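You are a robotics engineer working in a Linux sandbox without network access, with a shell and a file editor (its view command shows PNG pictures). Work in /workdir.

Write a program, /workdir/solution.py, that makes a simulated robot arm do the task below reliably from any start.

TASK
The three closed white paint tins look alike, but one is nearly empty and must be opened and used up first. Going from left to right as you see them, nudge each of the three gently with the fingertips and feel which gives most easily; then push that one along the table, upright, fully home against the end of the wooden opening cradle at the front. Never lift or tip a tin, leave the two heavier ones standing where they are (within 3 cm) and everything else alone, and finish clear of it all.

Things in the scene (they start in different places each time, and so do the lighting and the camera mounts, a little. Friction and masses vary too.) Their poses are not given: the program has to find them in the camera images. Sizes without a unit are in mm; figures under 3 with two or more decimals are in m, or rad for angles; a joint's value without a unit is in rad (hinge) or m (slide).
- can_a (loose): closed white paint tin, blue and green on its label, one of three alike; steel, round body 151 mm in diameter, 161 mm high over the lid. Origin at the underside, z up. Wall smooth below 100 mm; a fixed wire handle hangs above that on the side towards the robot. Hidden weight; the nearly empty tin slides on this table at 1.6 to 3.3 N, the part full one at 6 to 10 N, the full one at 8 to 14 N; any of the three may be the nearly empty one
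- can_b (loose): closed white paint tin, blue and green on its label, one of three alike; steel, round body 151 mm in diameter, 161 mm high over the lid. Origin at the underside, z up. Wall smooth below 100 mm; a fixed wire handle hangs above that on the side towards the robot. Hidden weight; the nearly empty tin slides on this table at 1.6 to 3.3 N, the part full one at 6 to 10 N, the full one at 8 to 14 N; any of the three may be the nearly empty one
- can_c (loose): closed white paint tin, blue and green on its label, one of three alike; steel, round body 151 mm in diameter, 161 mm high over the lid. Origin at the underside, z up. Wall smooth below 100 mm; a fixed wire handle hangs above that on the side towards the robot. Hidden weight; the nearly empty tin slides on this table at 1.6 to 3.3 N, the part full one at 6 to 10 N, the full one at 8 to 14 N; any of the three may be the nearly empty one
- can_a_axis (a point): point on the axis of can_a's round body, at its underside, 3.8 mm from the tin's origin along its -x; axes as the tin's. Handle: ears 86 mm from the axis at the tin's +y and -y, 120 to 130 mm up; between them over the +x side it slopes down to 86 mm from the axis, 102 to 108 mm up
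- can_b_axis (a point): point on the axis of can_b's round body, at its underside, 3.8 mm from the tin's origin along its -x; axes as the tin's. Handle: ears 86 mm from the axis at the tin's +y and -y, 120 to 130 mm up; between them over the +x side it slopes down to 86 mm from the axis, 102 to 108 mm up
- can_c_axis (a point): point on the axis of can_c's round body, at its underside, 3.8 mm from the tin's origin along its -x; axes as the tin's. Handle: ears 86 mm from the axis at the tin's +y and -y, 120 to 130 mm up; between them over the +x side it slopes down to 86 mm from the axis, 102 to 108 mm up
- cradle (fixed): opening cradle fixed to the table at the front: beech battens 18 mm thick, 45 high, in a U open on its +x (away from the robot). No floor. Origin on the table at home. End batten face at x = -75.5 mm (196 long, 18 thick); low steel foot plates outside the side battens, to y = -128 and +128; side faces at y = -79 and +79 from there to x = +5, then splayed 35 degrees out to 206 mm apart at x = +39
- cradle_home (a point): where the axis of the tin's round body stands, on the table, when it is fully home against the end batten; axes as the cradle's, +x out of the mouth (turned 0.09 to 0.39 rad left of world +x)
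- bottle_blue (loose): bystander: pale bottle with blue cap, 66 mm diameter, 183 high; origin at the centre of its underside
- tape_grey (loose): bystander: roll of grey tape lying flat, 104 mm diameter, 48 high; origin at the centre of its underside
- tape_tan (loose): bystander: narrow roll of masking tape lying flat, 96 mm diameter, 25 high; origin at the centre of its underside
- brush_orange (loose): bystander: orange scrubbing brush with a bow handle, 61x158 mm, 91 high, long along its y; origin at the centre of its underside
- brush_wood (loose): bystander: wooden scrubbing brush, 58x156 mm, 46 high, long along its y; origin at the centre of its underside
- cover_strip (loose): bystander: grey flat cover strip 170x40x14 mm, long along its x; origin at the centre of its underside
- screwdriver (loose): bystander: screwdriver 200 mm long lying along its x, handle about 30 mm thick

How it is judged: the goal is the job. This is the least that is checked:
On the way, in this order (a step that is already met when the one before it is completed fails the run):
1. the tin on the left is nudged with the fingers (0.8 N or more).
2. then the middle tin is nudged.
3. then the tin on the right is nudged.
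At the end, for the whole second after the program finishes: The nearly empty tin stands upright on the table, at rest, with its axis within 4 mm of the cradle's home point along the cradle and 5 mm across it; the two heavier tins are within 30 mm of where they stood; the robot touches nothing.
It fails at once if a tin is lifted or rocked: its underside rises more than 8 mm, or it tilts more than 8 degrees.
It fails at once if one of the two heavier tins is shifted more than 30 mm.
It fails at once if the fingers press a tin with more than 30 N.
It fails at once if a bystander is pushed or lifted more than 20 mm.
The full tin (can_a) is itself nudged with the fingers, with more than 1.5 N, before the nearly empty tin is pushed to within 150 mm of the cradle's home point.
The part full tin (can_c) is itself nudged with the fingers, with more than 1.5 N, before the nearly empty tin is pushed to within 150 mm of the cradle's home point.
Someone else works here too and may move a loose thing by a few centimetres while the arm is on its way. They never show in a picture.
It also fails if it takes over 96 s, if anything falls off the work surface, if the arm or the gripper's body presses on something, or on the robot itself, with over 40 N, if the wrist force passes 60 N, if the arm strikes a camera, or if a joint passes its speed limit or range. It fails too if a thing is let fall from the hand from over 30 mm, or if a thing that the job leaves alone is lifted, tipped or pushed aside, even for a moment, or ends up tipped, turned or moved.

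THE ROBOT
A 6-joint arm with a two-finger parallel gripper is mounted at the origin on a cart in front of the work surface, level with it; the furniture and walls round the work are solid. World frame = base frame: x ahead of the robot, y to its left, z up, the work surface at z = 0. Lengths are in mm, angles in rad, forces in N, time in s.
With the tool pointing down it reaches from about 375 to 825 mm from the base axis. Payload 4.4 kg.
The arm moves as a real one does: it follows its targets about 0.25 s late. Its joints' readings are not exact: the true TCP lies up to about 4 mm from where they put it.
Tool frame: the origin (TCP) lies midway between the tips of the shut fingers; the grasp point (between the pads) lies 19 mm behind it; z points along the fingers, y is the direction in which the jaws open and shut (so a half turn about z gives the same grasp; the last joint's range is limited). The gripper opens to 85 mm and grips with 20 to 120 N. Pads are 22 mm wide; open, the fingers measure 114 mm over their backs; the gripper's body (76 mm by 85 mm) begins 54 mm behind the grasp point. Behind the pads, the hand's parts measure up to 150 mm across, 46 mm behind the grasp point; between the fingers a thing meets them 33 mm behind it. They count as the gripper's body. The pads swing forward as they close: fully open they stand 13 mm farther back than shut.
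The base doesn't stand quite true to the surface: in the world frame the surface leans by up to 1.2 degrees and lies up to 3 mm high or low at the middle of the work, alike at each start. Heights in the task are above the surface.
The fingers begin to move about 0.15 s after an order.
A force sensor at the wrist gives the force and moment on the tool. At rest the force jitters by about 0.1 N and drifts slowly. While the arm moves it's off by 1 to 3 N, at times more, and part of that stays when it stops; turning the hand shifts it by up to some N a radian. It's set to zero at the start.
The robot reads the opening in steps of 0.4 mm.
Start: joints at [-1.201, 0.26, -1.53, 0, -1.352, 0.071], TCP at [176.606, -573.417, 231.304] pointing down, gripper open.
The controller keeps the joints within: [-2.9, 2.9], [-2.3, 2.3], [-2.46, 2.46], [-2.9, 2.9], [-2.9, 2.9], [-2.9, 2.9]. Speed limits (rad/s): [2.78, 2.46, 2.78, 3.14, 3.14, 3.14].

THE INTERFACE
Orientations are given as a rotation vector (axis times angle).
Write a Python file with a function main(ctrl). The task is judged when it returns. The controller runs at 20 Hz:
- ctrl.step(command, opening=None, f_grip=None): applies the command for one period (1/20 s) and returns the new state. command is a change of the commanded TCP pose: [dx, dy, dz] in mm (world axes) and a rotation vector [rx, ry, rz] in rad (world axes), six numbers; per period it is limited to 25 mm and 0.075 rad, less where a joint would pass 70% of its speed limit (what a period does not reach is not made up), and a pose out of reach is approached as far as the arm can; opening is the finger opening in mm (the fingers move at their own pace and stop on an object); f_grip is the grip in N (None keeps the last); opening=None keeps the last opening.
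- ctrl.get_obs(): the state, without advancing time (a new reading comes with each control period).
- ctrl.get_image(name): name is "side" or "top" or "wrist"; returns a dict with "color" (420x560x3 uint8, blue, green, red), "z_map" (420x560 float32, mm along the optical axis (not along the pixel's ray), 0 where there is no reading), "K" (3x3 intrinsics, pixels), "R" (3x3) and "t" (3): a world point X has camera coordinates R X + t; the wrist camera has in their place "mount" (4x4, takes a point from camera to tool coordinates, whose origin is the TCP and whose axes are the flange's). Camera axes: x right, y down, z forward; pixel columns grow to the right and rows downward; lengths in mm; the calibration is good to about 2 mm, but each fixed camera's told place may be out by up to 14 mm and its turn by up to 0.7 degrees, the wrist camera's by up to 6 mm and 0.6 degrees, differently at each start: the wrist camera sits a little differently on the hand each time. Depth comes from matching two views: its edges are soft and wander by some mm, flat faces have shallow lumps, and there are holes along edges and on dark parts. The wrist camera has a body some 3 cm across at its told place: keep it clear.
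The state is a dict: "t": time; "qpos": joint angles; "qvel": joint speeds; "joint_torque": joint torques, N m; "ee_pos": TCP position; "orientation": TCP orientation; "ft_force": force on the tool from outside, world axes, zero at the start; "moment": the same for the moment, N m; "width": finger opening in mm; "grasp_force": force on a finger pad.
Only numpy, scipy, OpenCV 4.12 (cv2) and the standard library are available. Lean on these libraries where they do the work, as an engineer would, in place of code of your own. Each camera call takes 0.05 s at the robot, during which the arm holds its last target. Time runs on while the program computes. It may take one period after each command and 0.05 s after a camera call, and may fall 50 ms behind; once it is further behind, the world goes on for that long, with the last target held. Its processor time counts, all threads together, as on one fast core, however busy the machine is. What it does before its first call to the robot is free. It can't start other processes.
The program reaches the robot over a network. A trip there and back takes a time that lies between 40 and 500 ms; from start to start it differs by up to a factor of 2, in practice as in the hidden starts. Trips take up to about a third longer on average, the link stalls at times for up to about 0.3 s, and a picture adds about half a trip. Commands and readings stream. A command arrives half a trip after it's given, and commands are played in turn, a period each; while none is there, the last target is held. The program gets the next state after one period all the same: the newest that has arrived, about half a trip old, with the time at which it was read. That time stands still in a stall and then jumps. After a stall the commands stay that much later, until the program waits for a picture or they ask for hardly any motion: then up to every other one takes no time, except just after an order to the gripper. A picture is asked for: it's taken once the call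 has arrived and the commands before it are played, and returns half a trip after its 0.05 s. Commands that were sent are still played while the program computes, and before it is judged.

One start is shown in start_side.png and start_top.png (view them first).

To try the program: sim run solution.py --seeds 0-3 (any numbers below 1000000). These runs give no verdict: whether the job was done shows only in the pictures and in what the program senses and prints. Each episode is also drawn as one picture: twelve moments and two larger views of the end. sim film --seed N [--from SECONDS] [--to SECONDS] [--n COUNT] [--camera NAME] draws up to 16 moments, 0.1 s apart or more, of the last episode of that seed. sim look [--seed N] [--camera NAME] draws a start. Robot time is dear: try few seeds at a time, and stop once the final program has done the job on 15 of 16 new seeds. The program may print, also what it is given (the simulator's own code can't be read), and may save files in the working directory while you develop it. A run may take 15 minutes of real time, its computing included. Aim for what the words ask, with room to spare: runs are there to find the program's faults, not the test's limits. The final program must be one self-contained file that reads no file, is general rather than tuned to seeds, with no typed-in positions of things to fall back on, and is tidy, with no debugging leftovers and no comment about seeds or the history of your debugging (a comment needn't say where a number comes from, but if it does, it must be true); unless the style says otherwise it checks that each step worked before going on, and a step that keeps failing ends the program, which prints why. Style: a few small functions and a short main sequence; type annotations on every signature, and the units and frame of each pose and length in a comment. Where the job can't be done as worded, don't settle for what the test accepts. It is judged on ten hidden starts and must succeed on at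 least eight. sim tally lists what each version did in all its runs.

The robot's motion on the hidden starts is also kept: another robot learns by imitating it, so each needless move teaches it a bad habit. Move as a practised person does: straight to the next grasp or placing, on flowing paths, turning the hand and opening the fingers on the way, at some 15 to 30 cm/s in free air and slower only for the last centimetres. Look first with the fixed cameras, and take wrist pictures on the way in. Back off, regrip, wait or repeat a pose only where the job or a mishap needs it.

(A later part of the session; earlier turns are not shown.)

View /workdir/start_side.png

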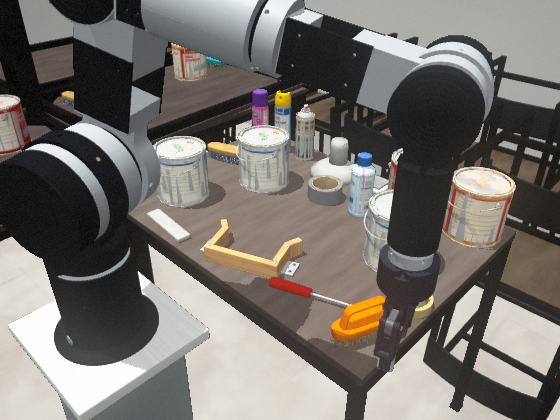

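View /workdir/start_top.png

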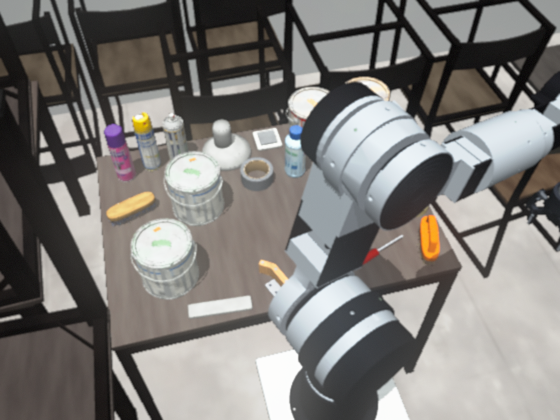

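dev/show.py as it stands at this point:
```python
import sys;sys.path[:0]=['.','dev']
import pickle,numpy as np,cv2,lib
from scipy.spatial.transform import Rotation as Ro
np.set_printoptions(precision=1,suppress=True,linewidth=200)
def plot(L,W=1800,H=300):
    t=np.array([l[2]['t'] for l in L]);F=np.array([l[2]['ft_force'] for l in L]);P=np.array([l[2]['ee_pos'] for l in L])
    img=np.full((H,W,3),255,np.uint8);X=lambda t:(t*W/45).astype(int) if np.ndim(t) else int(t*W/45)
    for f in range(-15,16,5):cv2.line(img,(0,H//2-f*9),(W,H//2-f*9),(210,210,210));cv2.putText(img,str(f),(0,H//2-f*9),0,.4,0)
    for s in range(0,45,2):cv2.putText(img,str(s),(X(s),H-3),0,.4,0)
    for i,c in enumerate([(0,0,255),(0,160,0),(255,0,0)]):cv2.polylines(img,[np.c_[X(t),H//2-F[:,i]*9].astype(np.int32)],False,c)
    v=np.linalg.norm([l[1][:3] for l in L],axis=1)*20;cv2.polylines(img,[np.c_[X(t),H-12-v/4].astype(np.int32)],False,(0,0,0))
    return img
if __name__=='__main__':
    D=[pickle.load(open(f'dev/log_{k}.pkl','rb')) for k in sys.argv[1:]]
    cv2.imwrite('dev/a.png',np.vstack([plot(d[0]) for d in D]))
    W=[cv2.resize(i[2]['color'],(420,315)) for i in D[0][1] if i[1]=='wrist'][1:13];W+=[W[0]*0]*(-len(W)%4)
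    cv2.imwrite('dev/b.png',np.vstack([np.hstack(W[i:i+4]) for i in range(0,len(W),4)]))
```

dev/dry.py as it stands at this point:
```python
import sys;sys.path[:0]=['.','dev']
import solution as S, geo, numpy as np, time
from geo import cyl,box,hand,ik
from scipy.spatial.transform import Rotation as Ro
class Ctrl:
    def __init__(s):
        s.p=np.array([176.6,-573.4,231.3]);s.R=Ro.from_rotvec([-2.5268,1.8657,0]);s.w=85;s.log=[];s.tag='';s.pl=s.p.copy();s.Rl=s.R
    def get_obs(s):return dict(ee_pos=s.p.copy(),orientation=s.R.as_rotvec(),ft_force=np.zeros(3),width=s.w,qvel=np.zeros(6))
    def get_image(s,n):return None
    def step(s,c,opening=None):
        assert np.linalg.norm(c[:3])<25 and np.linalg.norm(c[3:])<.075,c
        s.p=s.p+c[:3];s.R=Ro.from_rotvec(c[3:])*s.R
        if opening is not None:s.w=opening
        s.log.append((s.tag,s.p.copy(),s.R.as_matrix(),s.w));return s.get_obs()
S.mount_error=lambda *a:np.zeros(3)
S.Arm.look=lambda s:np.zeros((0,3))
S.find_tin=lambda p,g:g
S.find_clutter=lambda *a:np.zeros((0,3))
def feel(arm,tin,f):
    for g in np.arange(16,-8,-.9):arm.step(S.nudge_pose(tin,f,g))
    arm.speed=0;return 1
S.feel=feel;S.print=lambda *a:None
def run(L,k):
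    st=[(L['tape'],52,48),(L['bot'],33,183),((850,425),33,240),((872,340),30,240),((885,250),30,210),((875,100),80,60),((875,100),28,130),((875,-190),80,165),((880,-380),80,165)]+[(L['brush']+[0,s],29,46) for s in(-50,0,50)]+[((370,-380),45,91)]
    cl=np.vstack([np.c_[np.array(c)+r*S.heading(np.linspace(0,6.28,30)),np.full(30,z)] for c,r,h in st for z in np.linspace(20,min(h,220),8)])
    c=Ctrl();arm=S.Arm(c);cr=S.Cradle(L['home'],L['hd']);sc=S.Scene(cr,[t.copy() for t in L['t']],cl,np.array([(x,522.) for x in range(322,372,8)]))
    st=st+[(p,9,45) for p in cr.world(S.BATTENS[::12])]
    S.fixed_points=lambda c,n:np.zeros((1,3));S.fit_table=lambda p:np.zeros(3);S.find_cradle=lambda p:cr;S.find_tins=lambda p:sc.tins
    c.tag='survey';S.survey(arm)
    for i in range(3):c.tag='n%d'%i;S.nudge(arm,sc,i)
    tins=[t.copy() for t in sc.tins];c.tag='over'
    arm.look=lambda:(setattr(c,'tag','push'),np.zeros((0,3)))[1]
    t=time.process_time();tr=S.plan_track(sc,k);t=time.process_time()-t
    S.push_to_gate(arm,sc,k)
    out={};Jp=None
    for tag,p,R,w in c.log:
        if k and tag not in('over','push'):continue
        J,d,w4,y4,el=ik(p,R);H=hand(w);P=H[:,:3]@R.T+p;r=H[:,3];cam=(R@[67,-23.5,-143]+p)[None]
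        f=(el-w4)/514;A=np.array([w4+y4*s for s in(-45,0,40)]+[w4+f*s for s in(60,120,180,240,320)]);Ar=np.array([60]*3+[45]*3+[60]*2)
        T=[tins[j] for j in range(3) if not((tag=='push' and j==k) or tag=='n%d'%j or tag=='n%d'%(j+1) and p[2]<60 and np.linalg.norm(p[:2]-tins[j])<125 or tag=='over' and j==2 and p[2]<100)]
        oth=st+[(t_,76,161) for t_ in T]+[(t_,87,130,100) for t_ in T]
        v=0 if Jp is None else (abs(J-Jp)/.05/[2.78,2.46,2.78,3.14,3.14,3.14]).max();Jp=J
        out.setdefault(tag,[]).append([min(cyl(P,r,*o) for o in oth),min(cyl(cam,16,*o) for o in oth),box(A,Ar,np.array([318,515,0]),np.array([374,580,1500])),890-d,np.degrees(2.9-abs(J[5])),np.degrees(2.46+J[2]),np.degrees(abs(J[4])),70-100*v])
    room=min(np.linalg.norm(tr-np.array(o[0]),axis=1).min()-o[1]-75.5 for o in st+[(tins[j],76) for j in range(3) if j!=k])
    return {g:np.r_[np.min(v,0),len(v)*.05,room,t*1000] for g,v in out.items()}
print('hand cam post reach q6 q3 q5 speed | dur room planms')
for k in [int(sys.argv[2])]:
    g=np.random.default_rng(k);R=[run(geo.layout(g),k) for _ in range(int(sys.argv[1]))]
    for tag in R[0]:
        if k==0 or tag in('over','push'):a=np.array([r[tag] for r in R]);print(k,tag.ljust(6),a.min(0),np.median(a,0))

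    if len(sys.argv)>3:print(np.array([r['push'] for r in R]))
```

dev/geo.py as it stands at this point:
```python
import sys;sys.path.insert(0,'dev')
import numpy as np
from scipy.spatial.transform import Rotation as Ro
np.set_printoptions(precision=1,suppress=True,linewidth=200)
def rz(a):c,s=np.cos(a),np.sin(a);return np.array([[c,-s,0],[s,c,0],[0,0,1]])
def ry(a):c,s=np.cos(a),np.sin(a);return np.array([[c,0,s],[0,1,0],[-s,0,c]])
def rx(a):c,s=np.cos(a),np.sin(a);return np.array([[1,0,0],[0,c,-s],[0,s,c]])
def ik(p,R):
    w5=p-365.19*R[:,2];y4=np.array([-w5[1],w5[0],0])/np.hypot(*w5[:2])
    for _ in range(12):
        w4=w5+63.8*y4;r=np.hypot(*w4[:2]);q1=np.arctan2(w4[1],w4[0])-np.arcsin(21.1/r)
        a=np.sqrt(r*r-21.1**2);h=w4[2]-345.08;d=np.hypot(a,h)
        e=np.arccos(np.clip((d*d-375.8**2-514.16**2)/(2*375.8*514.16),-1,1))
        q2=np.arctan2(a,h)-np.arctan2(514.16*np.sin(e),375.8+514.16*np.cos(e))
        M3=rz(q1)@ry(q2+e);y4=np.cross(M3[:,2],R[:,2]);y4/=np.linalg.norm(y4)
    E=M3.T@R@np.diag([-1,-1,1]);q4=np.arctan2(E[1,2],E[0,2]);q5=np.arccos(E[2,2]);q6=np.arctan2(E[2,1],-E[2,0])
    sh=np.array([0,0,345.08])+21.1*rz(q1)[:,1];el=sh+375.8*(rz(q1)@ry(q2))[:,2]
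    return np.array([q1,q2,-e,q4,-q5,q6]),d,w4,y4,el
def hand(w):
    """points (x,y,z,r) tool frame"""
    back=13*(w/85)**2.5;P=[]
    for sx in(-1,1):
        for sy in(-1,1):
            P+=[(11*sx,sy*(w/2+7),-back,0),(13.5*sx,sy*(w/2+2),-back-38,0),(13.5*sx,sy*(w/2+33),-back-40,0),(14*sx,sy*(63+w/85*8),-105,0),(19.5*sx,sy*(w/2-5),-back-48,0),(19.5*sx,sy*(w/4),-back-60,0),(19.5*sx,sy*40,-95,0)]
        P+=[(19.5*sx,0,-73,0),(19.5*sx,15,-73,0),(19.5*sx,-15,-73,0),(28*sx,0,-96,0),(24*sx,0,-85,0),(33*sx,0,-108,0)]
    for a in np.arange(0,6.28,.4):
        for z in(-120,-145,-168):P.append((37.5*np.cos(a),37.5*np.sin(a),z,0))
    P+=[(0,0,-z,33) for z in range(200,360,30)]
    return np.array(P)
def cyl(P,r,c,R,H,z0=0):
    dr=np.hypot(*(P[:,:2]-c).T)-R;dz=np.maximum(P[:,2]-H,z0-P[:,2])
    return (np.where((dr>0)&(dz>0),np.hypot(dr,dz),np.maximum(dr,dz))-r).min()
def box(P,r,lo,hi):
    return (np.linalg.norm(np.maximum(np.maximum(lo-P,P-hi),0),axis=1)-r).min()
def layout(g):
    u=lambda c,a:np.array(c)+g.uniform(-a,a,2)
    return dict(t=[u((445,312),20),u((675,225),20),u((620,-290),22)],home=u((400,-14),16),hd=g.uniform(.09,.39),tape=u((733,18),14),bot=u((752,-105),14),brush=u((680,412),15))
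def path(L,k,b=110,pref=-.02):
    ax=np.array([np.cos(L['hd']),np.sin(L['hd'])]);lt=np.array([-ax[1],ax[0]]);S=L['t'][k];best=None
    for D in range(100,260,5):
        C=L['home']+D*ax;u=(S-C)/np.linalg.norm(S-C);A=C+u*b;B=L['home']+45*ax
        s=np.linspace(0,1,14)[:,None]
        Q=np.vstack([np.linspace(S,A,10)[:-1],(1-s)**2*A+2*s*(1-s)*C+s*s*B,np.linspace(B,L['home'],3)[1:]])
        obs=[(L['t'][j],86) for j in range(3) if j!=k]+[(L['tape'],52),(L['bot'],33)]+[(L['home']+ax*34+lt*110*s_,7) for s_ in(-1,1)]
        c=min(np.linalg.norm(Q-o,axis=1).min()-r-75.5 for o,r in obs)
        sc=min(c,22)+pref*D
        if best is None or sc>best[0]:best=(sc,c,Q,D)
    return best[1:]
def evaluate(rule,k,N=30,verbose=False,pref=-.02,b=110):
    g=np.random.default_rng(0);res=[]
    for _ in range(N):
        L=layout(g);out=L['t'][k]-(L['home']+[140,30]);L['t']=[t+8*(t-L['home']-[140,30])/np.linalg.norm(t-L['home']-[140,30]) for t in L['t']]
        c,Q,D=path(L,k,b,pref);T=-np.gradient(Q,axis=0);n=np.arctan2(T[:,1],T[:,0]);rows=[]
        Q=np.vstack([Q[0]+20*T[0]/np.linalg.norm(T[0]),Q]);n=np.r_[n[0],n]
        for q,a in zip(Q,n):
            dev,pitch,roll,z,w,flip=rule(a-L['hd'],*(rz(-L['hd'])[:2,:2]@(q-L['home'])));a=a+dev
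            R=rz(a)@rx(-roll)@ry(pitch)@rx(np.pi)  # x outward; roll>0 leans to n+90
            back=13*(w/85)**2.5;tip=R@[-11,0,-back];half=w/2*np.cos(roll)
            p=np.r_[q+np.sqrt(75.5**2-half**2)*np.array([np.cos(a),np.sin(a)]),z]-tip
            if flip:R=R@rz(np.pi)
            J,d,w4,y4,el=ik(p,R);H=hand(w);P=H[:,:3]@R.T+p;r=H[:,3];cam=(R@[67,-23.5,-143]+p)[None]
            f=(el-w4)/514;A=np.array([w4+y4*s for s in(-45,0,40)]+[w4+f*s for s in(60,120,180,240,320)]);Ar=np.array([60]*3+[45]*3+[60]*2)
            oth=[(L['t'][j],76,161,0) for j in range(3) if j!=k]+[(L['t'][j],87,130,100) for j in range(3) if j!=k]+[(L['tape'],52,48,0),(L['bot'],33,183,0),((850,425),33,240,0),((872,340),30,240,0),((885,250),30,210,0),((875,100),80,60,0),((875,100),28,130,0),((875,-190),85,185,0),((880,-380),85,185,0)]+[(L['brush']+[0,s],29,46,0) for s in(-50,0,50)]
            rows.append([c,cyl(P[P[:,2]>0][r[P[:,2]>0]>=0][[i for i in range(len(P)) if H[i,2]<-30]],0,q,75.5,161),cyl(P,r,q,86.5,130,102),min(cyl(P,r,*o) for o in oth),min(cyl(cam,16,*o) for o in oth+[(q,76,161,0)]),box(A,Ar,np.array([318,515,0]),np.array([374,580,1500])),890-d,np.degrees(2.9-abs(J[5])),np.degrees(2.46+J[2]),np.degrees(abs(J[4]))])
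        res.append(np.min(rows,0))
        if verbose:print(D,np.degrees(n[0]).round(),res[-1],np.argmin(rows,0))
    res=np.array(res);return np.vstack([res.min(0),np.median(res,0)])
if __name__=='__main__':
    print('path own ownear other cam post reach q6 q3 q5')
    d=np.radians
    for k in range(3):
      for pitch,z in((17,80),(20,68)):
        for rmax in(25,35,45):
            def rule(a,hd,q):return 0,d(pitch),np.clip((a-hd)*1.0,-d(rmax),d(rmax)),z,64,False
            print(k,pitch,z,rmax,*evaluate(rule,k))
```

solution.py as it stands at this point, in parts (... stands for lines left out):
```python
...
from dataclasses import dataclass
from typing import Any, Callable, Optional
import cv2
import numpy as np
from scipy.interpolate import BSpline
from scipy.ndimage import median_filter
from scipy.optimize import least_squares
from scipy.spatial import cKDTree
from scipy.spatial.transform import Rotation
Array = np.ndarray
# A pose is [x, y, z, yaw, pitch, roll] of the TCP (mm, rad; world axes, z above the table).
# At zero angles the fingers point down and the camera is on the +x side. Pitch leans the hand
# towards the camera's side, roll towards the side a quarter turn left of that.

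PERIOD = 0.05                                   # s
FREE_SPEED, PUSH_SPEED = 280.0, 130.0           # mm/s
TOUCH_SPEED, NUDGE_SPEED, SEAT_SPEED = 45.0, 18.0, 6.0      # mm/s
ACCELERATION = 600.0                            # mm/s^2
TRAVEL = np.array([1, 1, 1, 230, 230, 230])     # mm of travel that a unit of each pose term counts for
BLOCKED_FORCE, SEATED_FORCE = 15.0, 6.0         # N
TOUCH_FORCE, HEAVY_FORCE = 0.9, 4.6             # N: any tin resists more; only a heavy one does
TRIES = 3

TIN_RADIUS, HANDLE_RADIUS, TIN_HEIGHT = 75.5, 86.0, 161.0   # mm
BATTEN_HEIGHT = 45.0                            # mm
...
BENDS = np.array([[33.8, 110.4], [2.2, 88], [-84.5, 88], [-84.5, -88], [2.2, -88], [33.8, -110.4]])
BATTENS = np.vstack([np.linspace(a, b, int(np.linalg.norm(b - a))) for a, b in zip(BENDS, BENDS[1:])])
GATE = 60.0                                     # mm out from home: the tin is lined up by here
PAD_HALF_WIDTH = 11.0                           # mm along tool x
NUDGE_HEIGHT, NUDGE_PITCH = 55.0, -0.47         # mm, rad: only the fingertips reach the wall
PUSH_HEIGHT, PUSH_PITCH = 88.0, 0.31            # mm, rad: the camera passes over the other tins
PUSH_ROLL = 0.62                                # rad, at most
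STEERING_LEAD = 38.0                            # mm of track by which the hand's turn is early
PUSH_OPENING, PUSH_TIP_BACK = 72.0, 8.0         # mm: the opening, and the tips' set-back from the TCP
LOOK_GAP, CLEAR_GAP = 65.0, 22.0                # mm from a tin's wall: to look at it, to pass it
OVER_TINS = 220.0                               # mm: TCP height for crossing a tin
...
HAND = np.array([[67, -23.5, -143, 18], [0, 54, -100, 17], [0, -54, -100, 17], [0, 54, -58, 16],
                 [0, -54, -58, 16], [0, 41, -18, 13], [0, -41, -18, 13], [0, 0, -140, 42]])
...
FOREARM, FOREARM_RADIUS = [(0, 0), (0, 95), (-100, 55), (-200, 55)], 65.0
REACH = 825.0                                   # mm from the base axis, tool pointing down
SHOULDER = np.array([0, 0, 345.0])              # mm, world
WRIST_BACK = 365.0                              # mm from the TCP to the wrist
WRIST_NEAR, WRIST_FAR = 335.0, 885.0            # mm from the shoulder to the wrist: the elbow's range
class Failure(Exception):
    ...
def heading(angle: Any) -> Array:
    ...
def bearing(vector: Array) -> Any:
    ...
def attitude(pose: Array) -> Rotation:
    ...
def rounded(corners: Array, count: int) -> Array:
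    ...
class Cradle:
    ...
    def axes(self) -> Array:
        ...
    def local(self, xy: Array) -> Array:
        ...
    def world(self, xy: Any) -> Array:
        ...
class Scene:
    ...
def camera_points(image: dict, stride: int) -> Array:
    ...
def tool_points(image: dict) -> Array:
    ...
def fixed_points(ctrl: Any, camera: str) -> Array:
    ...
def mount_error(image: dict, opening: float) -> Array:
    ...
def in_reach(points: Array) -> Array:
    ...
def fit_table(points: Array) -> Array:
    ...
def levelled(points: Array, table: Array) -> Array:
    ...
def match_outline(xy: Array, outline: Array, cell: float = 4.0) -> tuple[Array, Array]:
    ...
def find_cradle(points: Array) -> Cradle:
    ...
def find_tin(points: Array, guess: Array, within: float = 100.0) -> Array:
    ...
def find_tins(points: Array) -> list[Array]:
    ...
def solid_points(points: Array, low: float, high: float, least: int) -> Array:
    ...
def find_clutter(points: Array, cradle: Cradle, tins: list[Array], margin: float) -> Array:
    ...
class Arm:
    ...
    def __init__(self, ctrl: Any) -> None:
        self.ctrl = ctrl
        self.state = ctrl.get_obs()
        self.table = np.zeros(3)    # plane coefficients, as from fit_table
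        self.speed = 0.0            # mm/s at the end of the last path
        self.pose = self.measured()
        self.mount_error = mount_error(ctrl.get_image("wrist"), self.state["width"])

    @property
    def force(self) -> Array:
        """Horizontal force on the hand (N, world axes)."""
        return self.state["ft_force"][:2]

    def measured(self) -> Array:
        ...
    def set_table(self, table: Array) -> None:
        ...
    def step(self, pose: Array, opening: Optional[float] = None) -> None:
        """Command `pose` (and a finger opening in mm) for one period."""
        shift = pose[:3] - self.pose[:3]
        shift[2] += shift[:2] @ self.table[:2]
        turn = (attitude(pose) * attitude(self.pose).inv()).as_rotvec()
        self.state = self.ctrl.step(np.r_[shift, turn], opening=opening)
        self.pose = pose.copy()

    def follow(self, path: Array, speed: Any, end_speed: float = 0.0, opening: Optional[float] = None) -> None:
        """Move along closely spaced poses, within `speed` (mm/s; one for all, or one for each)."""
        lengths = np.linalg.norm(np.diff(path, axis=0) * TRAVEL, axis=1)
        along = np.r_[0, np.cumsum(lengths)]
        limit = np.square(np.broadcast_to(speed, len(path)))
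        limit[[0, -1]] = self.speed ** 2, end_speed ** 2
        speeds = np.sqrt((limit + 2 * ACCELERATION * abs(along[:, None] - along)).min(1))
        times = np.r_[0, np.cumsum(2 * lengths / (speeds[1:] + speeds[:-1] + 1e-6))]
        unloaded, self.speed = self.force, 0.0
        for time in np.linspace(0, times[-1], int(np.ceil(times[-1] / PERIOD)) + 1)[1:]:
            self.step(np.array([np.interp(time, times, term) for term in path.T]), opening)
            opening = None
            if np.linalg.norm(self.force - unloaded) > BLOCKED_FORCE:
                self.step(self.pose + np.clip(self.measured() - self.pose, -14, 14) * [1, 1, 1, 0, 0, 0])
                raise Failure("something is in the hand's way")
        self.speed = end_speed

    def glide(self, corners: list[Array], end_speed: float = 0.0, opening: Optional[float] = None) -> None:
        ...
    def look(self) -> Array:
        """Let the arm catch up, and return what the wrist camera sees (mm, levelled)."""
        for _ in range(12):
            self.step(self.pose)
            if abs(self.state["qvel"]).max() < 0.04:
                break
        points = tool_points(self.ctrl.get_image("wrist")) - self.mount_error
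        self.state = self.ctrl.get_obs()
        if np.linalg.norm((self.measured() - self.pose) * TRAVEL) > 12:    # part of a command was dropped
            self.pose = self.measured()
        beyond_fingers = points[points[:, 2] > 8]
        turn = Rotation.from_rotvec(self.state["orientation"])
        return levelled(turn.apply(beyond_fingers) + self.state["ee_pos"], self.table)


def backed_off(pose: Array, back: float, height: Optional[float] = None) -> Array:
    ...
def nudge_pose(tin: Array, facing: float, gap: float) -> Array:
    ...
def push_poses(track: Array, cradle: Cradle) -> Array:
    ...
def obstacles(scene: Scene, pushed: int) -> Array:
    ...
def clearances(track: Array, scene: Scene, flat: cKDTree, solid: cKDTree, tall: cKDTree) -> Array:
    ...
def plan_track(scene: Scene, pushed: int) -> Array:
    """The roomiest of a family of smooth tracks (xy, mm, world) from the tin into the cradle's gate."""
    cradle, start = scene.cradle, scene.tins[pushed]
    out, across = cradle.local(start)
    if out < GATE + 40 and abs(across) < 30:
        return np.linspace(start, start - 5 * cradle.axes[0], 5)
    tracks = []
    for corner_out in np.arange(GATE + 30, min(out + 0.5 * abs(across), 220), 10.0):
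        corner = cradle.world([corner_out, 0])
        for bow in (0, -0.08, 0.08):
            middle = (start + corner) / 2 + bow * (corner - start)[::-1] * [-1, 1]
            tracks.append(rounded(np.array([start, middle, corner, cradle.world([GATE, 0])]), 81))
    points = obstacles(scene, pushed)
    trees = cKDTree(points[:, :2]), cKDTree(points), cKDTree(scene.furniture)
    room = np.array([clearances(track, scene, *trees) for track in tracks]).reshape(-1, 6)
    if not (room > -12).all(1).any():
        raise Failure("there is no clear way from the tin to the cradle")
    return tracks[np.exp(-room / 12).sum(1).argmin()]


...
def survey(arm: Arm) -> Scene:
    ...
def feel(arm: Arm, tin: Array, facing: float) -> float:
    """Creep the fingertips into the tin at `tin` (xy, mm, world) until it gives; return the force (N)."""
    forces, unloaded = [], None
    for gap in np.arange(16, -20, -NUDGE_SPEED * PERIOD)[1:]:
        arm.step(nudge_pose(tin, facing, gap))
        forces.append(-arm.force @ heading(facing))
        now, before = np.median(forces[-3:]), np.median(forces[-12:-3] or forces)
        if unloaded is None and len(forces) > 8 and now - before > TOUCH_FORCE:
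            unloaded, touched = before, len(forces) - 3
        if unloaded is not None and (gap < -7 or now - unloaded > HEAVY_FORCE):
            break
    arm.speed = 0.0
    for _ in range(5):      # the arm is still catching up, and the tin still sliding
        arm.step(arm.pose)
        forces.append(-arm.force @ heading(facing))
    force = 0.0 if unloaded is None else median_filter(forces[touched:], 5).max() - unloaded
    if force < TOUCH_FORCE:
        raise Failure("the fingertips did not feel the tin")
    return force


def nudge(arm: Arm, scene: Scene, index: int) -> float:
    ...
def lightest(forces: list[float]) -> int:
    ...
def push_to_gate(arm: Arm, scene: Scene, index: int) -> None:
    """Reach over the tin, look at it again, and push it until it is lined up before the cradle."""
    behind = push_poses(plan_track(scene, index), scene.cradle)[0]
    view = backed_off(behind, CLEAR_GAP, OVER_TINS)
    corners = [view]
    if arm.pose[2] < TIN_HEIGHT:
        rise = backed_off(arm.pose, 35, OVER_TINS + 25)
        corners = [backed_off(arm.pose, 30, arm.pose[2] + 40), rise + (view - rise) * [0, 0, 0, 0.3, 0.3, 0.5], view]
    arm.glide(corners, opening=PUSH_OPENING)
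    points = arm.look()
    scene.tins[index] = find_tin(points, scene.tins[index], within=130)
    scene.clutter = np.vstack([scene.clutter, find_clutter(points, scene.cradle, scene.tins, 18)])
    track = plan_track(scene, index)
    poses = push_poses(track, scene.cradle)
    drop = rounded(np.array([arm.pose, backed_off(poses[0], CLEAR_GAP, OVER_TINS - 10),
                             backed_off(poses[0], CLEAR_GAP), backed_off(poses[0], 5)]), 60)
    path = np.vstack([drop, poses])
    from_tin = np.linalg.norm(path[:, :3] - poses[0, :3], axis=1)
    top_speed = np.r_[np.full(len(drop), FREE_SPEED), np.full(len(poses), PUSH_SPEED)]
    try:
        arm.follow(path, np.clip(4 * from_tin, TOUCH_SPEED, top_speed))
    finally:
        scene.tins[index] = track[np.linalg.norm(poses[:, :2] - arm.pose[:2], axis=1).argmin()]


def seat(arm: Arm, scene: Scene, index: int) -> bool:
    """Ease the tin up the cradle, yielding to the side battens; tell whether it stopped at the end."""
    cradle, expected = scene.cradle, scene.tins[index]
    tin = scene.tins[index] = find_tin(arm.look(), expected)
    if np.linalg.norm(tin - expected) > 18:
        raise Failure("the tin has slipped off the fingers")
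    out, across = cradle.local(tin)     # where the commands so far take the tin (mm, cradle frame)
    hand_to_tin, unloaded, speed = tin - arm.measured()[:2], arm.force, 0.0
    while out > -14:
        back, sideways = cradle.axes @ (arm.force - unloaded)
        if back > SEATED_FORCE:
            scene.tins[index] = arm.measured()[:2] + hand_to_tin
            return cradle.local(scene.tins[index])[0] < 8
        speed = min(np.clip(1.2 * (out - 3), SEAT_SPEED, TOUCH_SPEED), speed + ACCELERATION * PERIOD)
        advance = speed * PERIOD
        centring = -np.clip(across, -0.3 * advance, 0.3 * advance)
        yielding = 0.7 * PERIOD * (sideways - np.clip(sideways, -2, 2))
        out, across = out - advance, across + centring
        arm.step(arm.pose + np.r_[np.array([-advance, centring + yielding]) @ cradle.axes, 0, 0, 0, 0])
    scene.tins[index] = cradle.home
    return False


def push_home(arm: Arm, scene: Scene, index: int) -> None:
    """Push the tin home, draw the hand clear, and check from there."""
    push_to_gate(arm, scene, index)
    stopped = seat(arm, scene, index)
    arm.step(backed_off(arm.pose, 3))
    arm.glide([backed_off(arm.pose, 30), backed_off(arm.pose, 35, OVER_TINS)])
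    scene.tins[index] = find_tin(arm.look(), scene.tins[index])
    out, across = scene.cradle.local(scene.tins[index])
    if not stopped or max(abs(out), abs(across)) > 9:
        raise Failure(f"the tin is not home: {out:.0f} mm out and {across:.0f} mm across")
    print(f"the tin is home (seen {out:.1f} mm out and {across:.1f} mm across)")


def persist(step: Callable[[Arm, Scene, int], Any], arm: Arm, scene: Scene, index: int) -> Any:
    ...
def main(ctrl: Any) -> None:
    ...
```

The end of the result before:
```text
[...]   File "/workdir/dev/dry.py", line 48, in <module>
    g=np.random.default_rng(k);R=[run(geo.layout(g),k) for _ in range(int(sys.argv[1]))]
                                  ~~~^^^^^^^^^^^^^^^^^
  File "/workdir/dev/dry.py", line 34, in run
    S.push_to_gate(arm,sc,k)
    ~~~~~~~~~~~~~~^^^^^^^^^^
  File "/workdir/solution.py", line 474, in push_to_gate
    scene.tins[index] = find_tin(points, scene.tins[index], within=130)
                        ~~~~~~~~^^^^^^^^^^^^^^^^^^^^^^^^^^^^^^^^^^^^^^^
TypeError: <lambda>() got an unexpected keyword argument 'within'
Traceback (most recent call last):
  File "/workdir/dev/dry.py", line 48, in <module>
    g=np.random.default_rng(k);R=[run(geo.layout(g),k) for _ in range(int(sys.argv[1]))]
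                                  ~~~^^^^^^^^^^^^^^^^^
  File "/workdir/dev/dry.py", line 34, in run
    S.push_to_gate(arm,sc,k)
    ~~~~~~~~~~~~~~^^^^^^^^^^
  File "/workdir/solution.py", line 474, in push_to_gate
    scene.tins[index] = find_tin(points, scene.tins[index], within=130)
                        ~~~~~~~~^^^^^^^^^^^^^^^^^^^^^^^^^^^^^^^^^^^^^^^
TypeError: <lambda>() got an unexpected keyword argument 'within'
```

```bash
cd /workdir; sim film --seed 1 --from 24.5 --to 37 --n 16 --camera side; cp pics/$(ls -t pics|head -1) dev/f1.png; sim film --seed 4 --from 34 --to 35.2 --n 6 --camera side;  cp pics/$(ls -t pics|head -1) dev/f2.png; python3 dev/show.py 81573 79897 85011 56500
sed -i 's/S.find_tin=lambda p,g:g/S.find_tin=lambda p,g,within=0:g/' dev/dry.py; export OMP_NUM_THREADS=1; for k in 0 1 2; do python3 dev/dry.py 12 $k > dev/o$k & done; wait; cat dev/o[012]; wc solution.py
```

View /workdir/dev/f1.png

View /workdir/dev/f2.png

View /workdir/dev/a.png

```text
picture: /workdir/pics/part_0_1.png
picture: /workdir/pics/part_1_4.png
hand cam post reach q6 q3 q5 speed | dur room planms
0 survey [147.8 245.4 372.  241.6 133.3  17.4  76.4  45.4   3.    4.8  90.3] [149.3 258.3 380.3 241.7 143.7  19.7  76.5  46.9   3.   18.3 155.9]
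0 n0     [ 25.4 114.4 295.3 318.6  45.   15.9  58.4  29.9   4.    4.8  90.3] [ 51.9 142.4 316.1 330.5  49.   18.6  61.4  32.    4.1  18.3 155.9]
0 n1     [ 36.8  43.2 277.6 298.8  50.8  26.5  38.6  36.8   3.4   4.8  90.3] [ 38.6  44.1 298.  335.   55.1  29.3  41.3  37.9   3.5  18.3 155.9]
0 n2     [ 29.8  41.8 292.8 299.6  58.6  21.3  36.1  12.    4.5   4.8  90.3] [ 31.4  42.6 312.8 335.6  61.7  22.8  36.8  13.1   4.6  18.3 155.9]
0 over   [ 17.8  87.9  15.4 329.2  65.1  11.4  43.7  26.6   4.2   4.8  90.3] [ 18.2  88.9  99.8 337.5  68.4  19.9  46.4  27.6   4.4  18.3 155.9]
0 push   [ -1.7  13.   37.6 186.9 125.3   3.8  37.1  47.2   6.2   4.8  90.3] [  9.3  13.7  84.1 226.  133.   12.5  43.7  51.4   6.5  18.3 155.9]
hand cam post reach q6 q3 q5 speed | dur room planms
1 over   [ 19.8  72.4  59.8  34.   66.2  29.8  44.3  26.    3.5   4.8 117.6] [ 20.1  86.9  85.7  44.3  70.   31.4  45.4  29.    3.6  20.8 154.8]
1 push   [ 12.5  39.6  58.6  34.2 142.2  48.5  70.   51.3   4.6   4.8 117.6] [ 24.   56.4  85.6  44.5 147.4  50.5  73.9  55.4   5.2  20.8 154.8]
hand cam post reach q6 q3 q5 speed | dur room planms
2 over   [ 24.3  94.9 411.3 115.4  64.7  27.6  44.2  18.9   2.1  10.6  89.4] [ 24.3  95.  436.  144.8  69.3  30.4  46.   21.8   2.1  16.3 148.9]
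2 push   [ 16.1  -4.7 346.9 115.6 122.7  47.1  59.9  53.6   6.   10.6  89.4] [ 52.3  14.5 365.3 137.9 139.5  50.8  66.   58.2   6.7  16.3 148.9]
  542  3540 27743 solution.py
```

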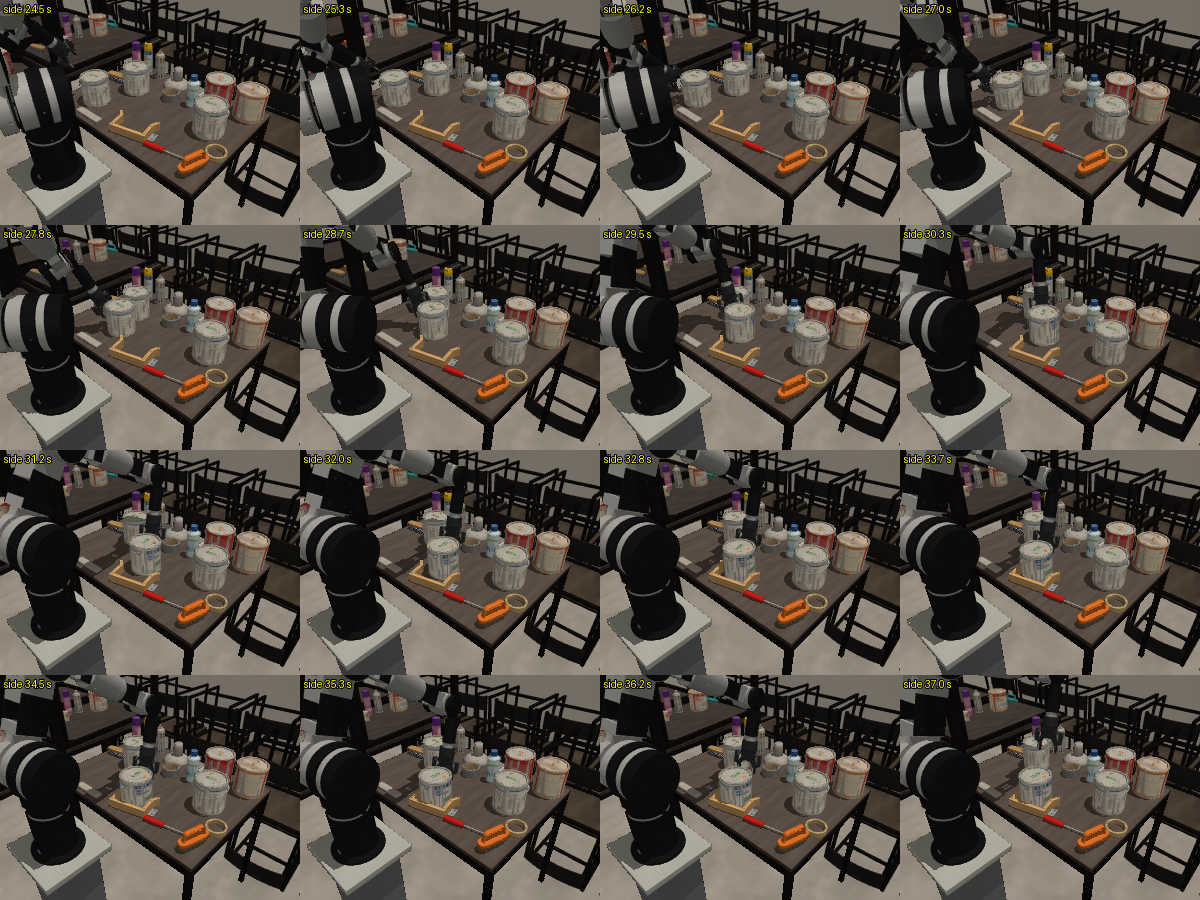

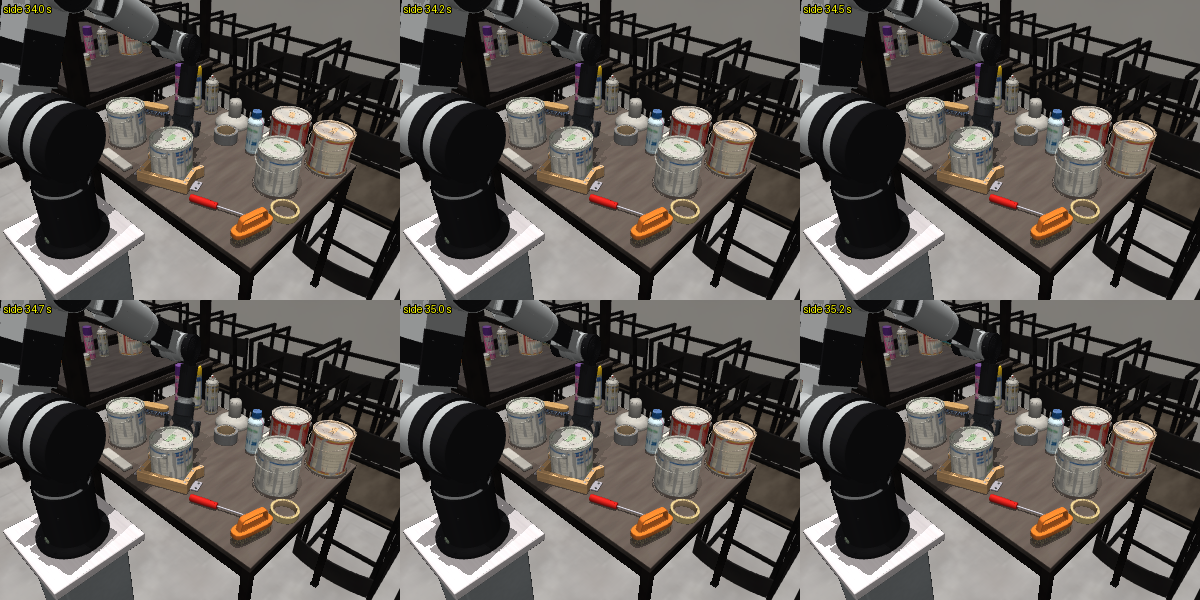

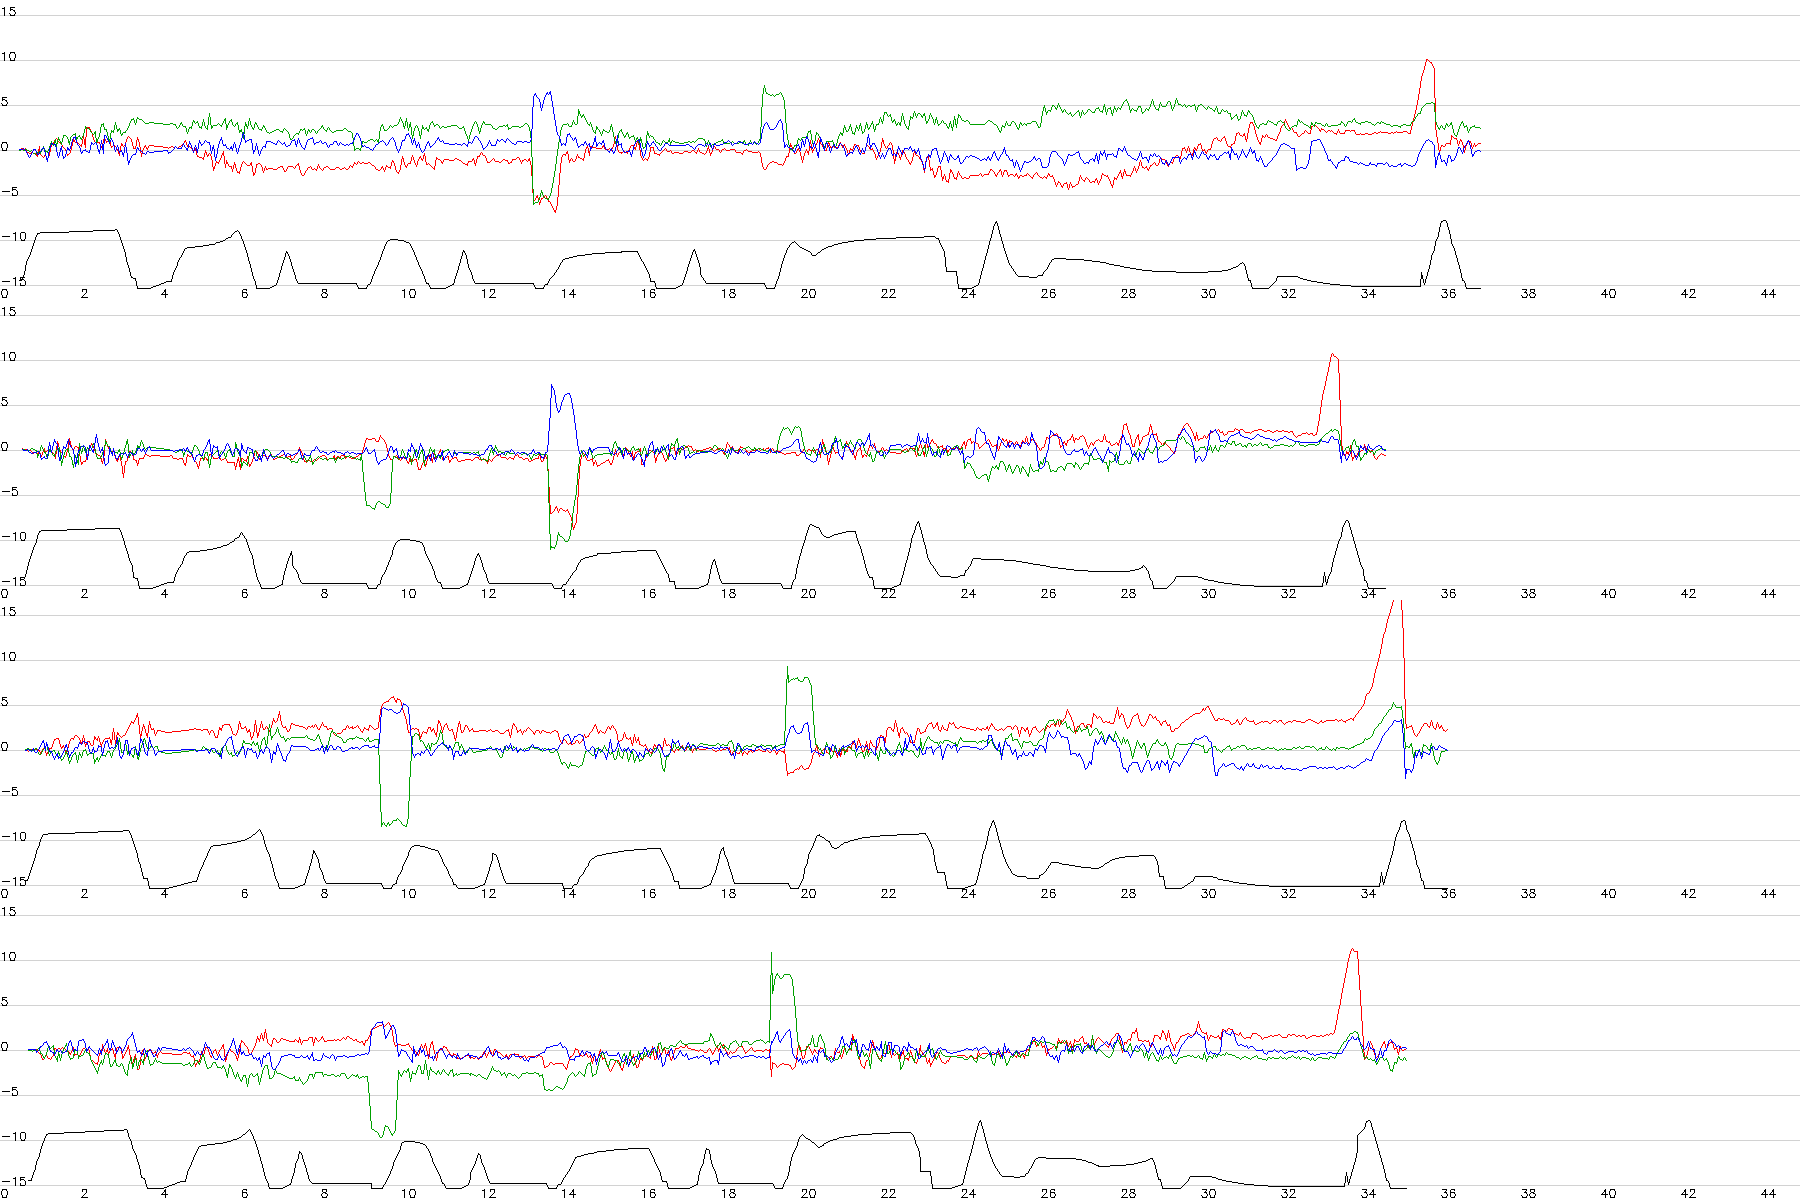

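```bash
cd /workdir; python3 - <<'E'
s=open('solution.py').read()
def rep(a,b):
    global s
    assert a in s,a
    s=s.replace(a,b)
rep("45.0, 18.0, 6.0","45.0, 18.0, 5.0")
rep("15.0, 6.0 ","14.0, 6.0 ")
rep("""        self.pose = self.measured()
        self.mount_error""","""        self.stalled = False        # the last period brought no new reading
        self.idle_force = self.state["ft_force"]    # N, world axes: the reading at the last look
        self.pose = self.measured()
        self.mount_error""")
rep('''        """Horizontal force on the hand (N, world axes)."""
        return self.state["ft_force"][:2]''','''        """Force on the hand (N, world axes), over what it read at the last look."""
        return self.state["ft_force"] - self.idle_force''')
rep("""        self.state = self.ctrl.step(np.r_[shift, turn], opening=opening)
        self.pose = pose.copy()""","""        state = self.ctrl.step(np.r_[shift, turn], opening=opening)
        self.stalled, self.state, self.pose = state["t"] == self.state["t"], state, pose""")
a=s.index("        unloaded, self.speed = self.force, 0.0");b=s.index("        self.speed = end_speed")
s=s[:a]+'''        self.speed = 0.0
        for time in np.linspace(0, times[-1], int(np.ceil(times[-1] / PERIOD)) + 1)[1:]:
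            pose = np.array([np.interp(time, times, term) for term in path.T])
            shift = pose[:3] - self.pose[:3]
            self.step(pose, opening)
            opening = None
            if -self.force @ shift > BLOCKED_FORCE * np.linalg.norm(shift):
                self.step(self.pose + np.clip(self.measured() - self.pose, -14, 14) * [1, 1, 1, 0, 0, 0])
                raise Failure("something is in the hand's way")
'''+s[b:]
rep("""        self.state = self.ctrl.get_obs()
        if np""","""        self.state = self.ctrl.get_obs()
        self.idle_force = self.state["ft_force"]
        if np""")
s=s.replace("-arm.force @ heading(facing)","-arm.force[:2] @ heading(facing)")
rep("""    hand_to_tin, unloaded, speed = tin - arm.measured()[:2], arm.force, 0.0
""","""    hand_to_tin = tin - arm.measured()[:2]
    speed, top_speed = 0.0, np.clip(out - 20, SEAT_SPEED, TOUCH_SPEED)
""")
rep("cradle.axes @ (arm.force - unloaded)","cradle.axes @ arm.force[:2]")
rep("[0] < 8\n","[0] < 5\n")
rep("SEAT_SPEED, TOUCH_SPEED), speed + ACCELERATION * PERIOD)\n        advance = speed * PERIOD","SEAT_SPEED, top_speed), speed + ACCELERATION * PERIOD)\n        advance = 0.0 if arm.stalled and out < 10 else speed * PERIOD")
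rep("while out > -14:","while out > -16:")
rep("max(abs(out), abs(across)) > 9","out > 5 or abs(across) > 7")
rep("""        return np.linspace(start, start - 5 * cradle.axes[0], 5)""","""        return start + np.outer([9, 8, 7], cradle.axes[0])     # lined up already: stop just short of it""")
rep("[0, 0, 0, 0.3, 0.3, 0.5]","[0, 0, 0, 0.4, 0.15, 0.7]")
open('solution.py','w').write(s)
s=open('dev/dry.py').read()
s=s.replace("dict(ee_pos","dict(t=len(s.log),ee_pos")
s=s.replace("g=np.random.default_rng(k);R=[run(geo.layout(g),k) for _ in range(int(sys.argv[1]))]","""g=np.random.default_rng(k);R=[]
    for _ in range(int(sys.argv[1])):
        L=geo.layout(g)
        if len(sys.argv)>3:L['t'][k]=L['t'][k]+30*S.heading(g.uniform(0,6.28))
        try:R.append(run(L,k))
        except S.Failure as e:print(e,L['t'],L['home'],L['hd'],L['tape'],L['brush'])""")
open('dev/dry.py','w').write(s)
s=open('dev/geo.py').read()
s=s.replace("u((445,312),20),u((675,225),20),u((620,-290),22)],home=u((400,-14),16)","u((445,313),14),u((676,226),14),u((624,-296),16)],home=u((408,-13),17)")
open('dev/geo.py','w').write(s)
E
export OMP_NUM_THREADS=1; for k in 0 1 2; do python3 dev/dry.py 24 $k v > dev/o$k & done; wait; cat dev/o[012]
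```

```text
hand cam post reach q6 q3 q5 speed | dur room planms
0 survey [147.5 242.7 369.  241.6 134.5  18.4  76.4  45.9   2.9   6.3  95.8] [148.6 259.8 383.2 241.7 142.5  20.8  76.5  47.5   3.   14.5 142.9]
0 n0     [ 20.4 109.3 272.8 295.3  41.8  16.9  57.7  28.3   4.    6.3  95.8] [ 46.6 133.3 303.7 320.8  50.3  19.6  61.4  33.    4.1  14.5 142.9]
0 n1     [ 35.9  42.3 259.5 304.   47.2  27.8  39.   35.    3.4   6.3  95.8] [ 39.9  44.7 287.2 323.4  56.3  31.7  43.6  39.8   3.5  14.5 142.9]
0 n2     [ 29.4  41.7 295.7 304.8  57.   21.5  36.4  12.7   4.5   6.3  95.8] [ 30.9  42.4 317.5 324.2  62.3  24.2  37.   14.7   4.7  14.5 142.9]
0 over   [ 15.7  93.8  16.  329.6  63.2   5.9  44.4  30.3   4.4   6.3  95.8] [ 16.5  95.3  89.  344.1  68.9  18.1  47.   31.5   4.5  14.5 142.9]
0 push   [ -3.1  12.4  25.  179.6 122.9  -1.6  34.7  45.3   6.    6.3  95.8] [  2.5  13.5  78.6 212.3 130.1  15.6  44.1  51.9   6.7  14.5 142.9]
[[ -3.1  13.7  54.4 215.1 129.9  21.6  49.   54.2   6.6   6.3 158.1]
 [ -1.7  13.8  81.6 214.7 130.2  11.9  42.7  51.    6.8  14.5 161.4]
 [ -2.   13.3 103.6 195.8 123.5  -1.6  35.8  45.7   7.1  12.7 186.8]
 [ 16.1  13.9 107.2 214.1 126.3   2.2  39.1  47.8   7.1  16.8 136.9]
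 [ -2.1  13.2  86.2 199.5 126.4   3.6  38.4  47.8   7.1  12.5 133.9]
 [ -0.4  12.7  61.5 188.2 128.8  19.   45.6  53.3   6.8   7.  128.8]
 [ -0.8  13.2  73.1 194.2 131.2  15.8  42.5  51.6   6.9  18.  128.8]
 [  5.6  13.3  89.4 189.9 122.9  16.2  44.3  53.1   7.2  16.1 166.8]
 [ 17.3  17.3  68.2 237.2 134.6  19.   47.   53.3   6.4  20.8 164.8]
 [  9.2  13.3  40.8 215.7 130.   22.6  49.7  54.6   7.   14.6 136. ]
 [ 21.2  15.8  77.2 234.6 136.2  10.9  43.8  51.2   6.   20.6 158.7]
 [ 32.7  19.9  83.4 233.6 132.2   9.7  43.4  50.8   6.6  17.7 167.7]
 [  2.2  13.4  81.  197.2 131.5  15.3  42.7  51.5   6.7  13.1 163.2]
 [ 12.2  14.6  25.  240.8 133.4  25.3  52.3  55.1   6.2  20.8 164.6]
 [  2.8  13.6  30.5 211.3 130.9  23.5  49.4  54.4   6.4  11.  122.2]
 [ -2.4  12.9  91.9 179.6 123.6   4.5  37.4  47.6   7.6  14.4 143. ]
 [  5.5  12.9 100.3 198.5 130.7   9.   39.7  49.3   6.6  20.3 165.1]
 [ -0.8  13.   88.7 186.4 126.3  -0.1  34.7  45.3   6.9  11.7 143.4]
 [ -1.2  12.4 107.  192.2 127.2  -0.5  35.6  45.7   7.1  12.  142.7]
 [ 19.6  18.4  74.2 238.3 136.4  17.5  46.6  53.    6.1  20.8 125. ]
 [ 12.3  13.9  79.9 222.1 135.8  14.9  44.6  52.2   6.4  20.1 117.8]
 [  0.6  13.8  40.6 213.3 129.9  23.5  49.6  54.6   6.6  10.5  95.8]
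 [ 10.4  14.4  41.9 233.6 130.3  23.   50.8  54.7   6.5  18.4 138.5]
 [ -1.5  13.   56.6 192.7 127.8  20.8  47.   53.9   7.    7.  126.1]]
hand cam post reach q6 q3 q5 speed | dur room planms
1 over   [17.9 61.  31.8  3.2 64.3 30.3 43.9 18.8  3.5 -6.5 88. ] [ 18.7  89.1  83.6  46.8  68.5  33.3  46.7  32.5   3.7  12.7 153.8]
1 push   [  7.9  15.3  25.2   3.4 141.   46.3  62.6  48.    4.5  -6.5  88. ] [ 22.7  58.4  83.5  46.9 146.8  52.5  74.3  54.9   5.1  12.7 153.8]
[[ 14.   59.4  39.8 110.7 143.   49.6  66.3  56.5   5.4   8.5 139.9]
 [ 22.1  75.9  98.4  39.6 141.   52.4  78.7  54.4   4.9  13.  153.8]
 [ 33.8  51.3 111.1  45.3 148.6  52.6  76.8  56.3   4.8  20.8 161.4]
 [ 42.1  58.1 122.4  46.  147.7  50.1  78.   57.4   4.5  20.8 167.2]
 [ 38.6  30.  141.1  10.9 144.8  50.   78.   52.2   4.5  20.8 164.3]
 [ 12.9  79.6  54.5 114.9 142.   53.1  65.9  56.3   5.5  11.5 100.1]
 [ 23.3  58.8  87.6  26.4 147.   55.1  79.6  57.3   4.8   3.2 190.4]
 [ 15.5  83.5  70.   60.7 151.1  54.4  76.3  59.    5.   -3.1 161.4]
 [ 16.  101.7  67.5  75.5 148.3  55.4  73.3  55.7   5.1  -6.5 171.5]
 [ 34.5  45.8 101.9  46.1 145.3  57.2  72.5  53.    5.2  20.8 177.8]
 [ 14.2 103.   54.  123.  148.   53.8  69.8  56.1   5.2  18.9 160.5]
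 [ 36.9  58.1 106.6  60.  148.3  52.9  73.3  54.3   5.2  20.8 178.6]
 [ 13.3  64.4  51.9  47.8 146.6  48.3  68.9  50.9   5.4   3.9 153.7]
 [  7.9  47.   40.  115.6 145.3  47.7  66.3  56.6   5.6  17.2  88. ]
 [ 37.7  38.2 105.1  29.5 150.2  51.7  78.8  57.9   4.9  20.8 103.3]
 [ 14.5  58.7  56.5  62.4 145.1  46.3  68.3  52.    5.2   0.  131.2]
 [ 15.6  65.6  67.1  54.4 144.9  47.2  69.   51.3   5.2   0.  149.8]
 [ 33.2  15.3 136.6   9.9 150.9  51.   78.5  52.3   4.9  10.7 150. ]
 [ 27.4  87.3  25.2 132.3 141.9  55.2  62.6  54.4   5.3  20.8 166.5]
 [ 15.2  26.1 107.9   3.4 144.6  52.5  78.9  48.    5.   11.4 141.3]
 [ 31.1  19.1 129.   25.7 152.   55.4  76.9  53.9   5.    7.9 139. ]
 [ 26.   23.6 111.3  16.  149.1  51.5  78.7  55.4   5.   18.  182.4]
 [ 15.9  64.2  68.3  85.8 143.3  50.6  68.6  54.3   5.1  12.4 130.8]
 [ 29.6  46.   79.5  42.4 150.6  54.7  75.2  56.6   5.3  20.8 138.9]]
hand cam post reach q6 q3 q5 speed | dur room planms
2 over   [ 23.9  70.  393.4  73.   60.5  21.7  41.2   0.6   2.1  11.   80.6] [ 24.1  94.4 424.9 150.8  68.3  26.1  42.6   8.9   2.1  19.2 120.3]
2 push   [  5.2  -4.8 349.4  73.1 117.1  42.2  56.2  53.7   5.8  11.   80.6] [ 41.3   6.3 369.5 145.4 137.8  52.5  63.9  57.4   6.6  19.2 120.3]
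[[ 52.2  14.3 398.8 140.7 141.2  52.   67.5  58.4   6.3  16.4 155.4]
 [ 40.6   9.  382.5 118.2 138.   56.8  67.5  58.9   6.6  15.1 101.1]
 [ 20.3  -4.5 361.5 146.2 131.9  54.2  63.2  54.4   6.9  19.4  85. ]
 [ 28.6   8.9 363.   97.4 143.2  52.9  71.6  59.5   6.3  12.6 130.8]
 [ 17.5  -4.7 355.7 132.3 117.1  42.2  57.   53.7   7.9  20.8 128.6]
 [ 62.   23.8 389.  188.9 138.4  51.4  63.   57.3   6.3  20.8  80.6]
 [ 18.   -4.6 363.1 119.5 127.6  50.8  63.6  53.9   7.2  17.6 106.4]
 [ 41.6   3.4 398.2 164.2 135.9  56.3  63.3  57.9   6.5  12.2 121.3]
 [ 16.   -4.7 367.8 148.5 133.2  55.5  62.6  56.2   7.2  20.8  99.4]
 [  5.2  -4.8 378.7 148.9 131.8  51.9  57.7  55.    7.   20.8  89.1]
 [ 11.6  -4.3 349.4 150.7 135.9  53.6  61.9  55.1   6.9  18.9  84.1]
 [ 54.3  13.9 405.8  97.  143.7  52.   72.6  59.5   5.8  20.5 146.2]
 [ 41.    5.2 354.4 144.6 137.1  50.9  64.9  57.4   7.   14.1 150.3]
 [ 11.2  -4.6 368.2  73.1 129.7  50.4  66.6  54.1   7.2  20.8 100.6]
 [ 62.8  22.7 401.1 181.2 138.7  52.3  63.4  57.5   6.3  20.8 169.2]
 [ 49.3   7.  398.7 187.6 139.7  53.1  62.4  57.1   6.2  11.  116.5]
 [ 44.    4.1 396.4 172.3 139.8  55.5  64.1  57.6   6.2  12.7 161.3]
 [ 67.6  29.5 392.9 153.4 137.8  52.7  65.   58.1   6.6  20.8 108.4]
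 [ 53.6  15.  400.9 148.5 137.9  54.1  65.2  58.2   6.5  20.8 119.2]
 [ 48.3  15.8 370.8 102.4 139.1  53.3  69.   59.    6.7  20.8 126.3]
 [  7.1  -4.6 365.3 135.7 124.8  45.5  56.2  53.7   7.2  20.8 128.7]
 [ 37.9   9.6 364.6 115.2 143.9  50.2  70.5  59.    6.3  18.  130.2]
 [ 43.3   7.9 364.6 118.  139.6  52.   67.9  58.4   6.8  12.2 103.5]
 [ 43.7   5.7 351.9 168.3 135.4  54.9  61.9  57.    6.9  14.  150.5]]
```

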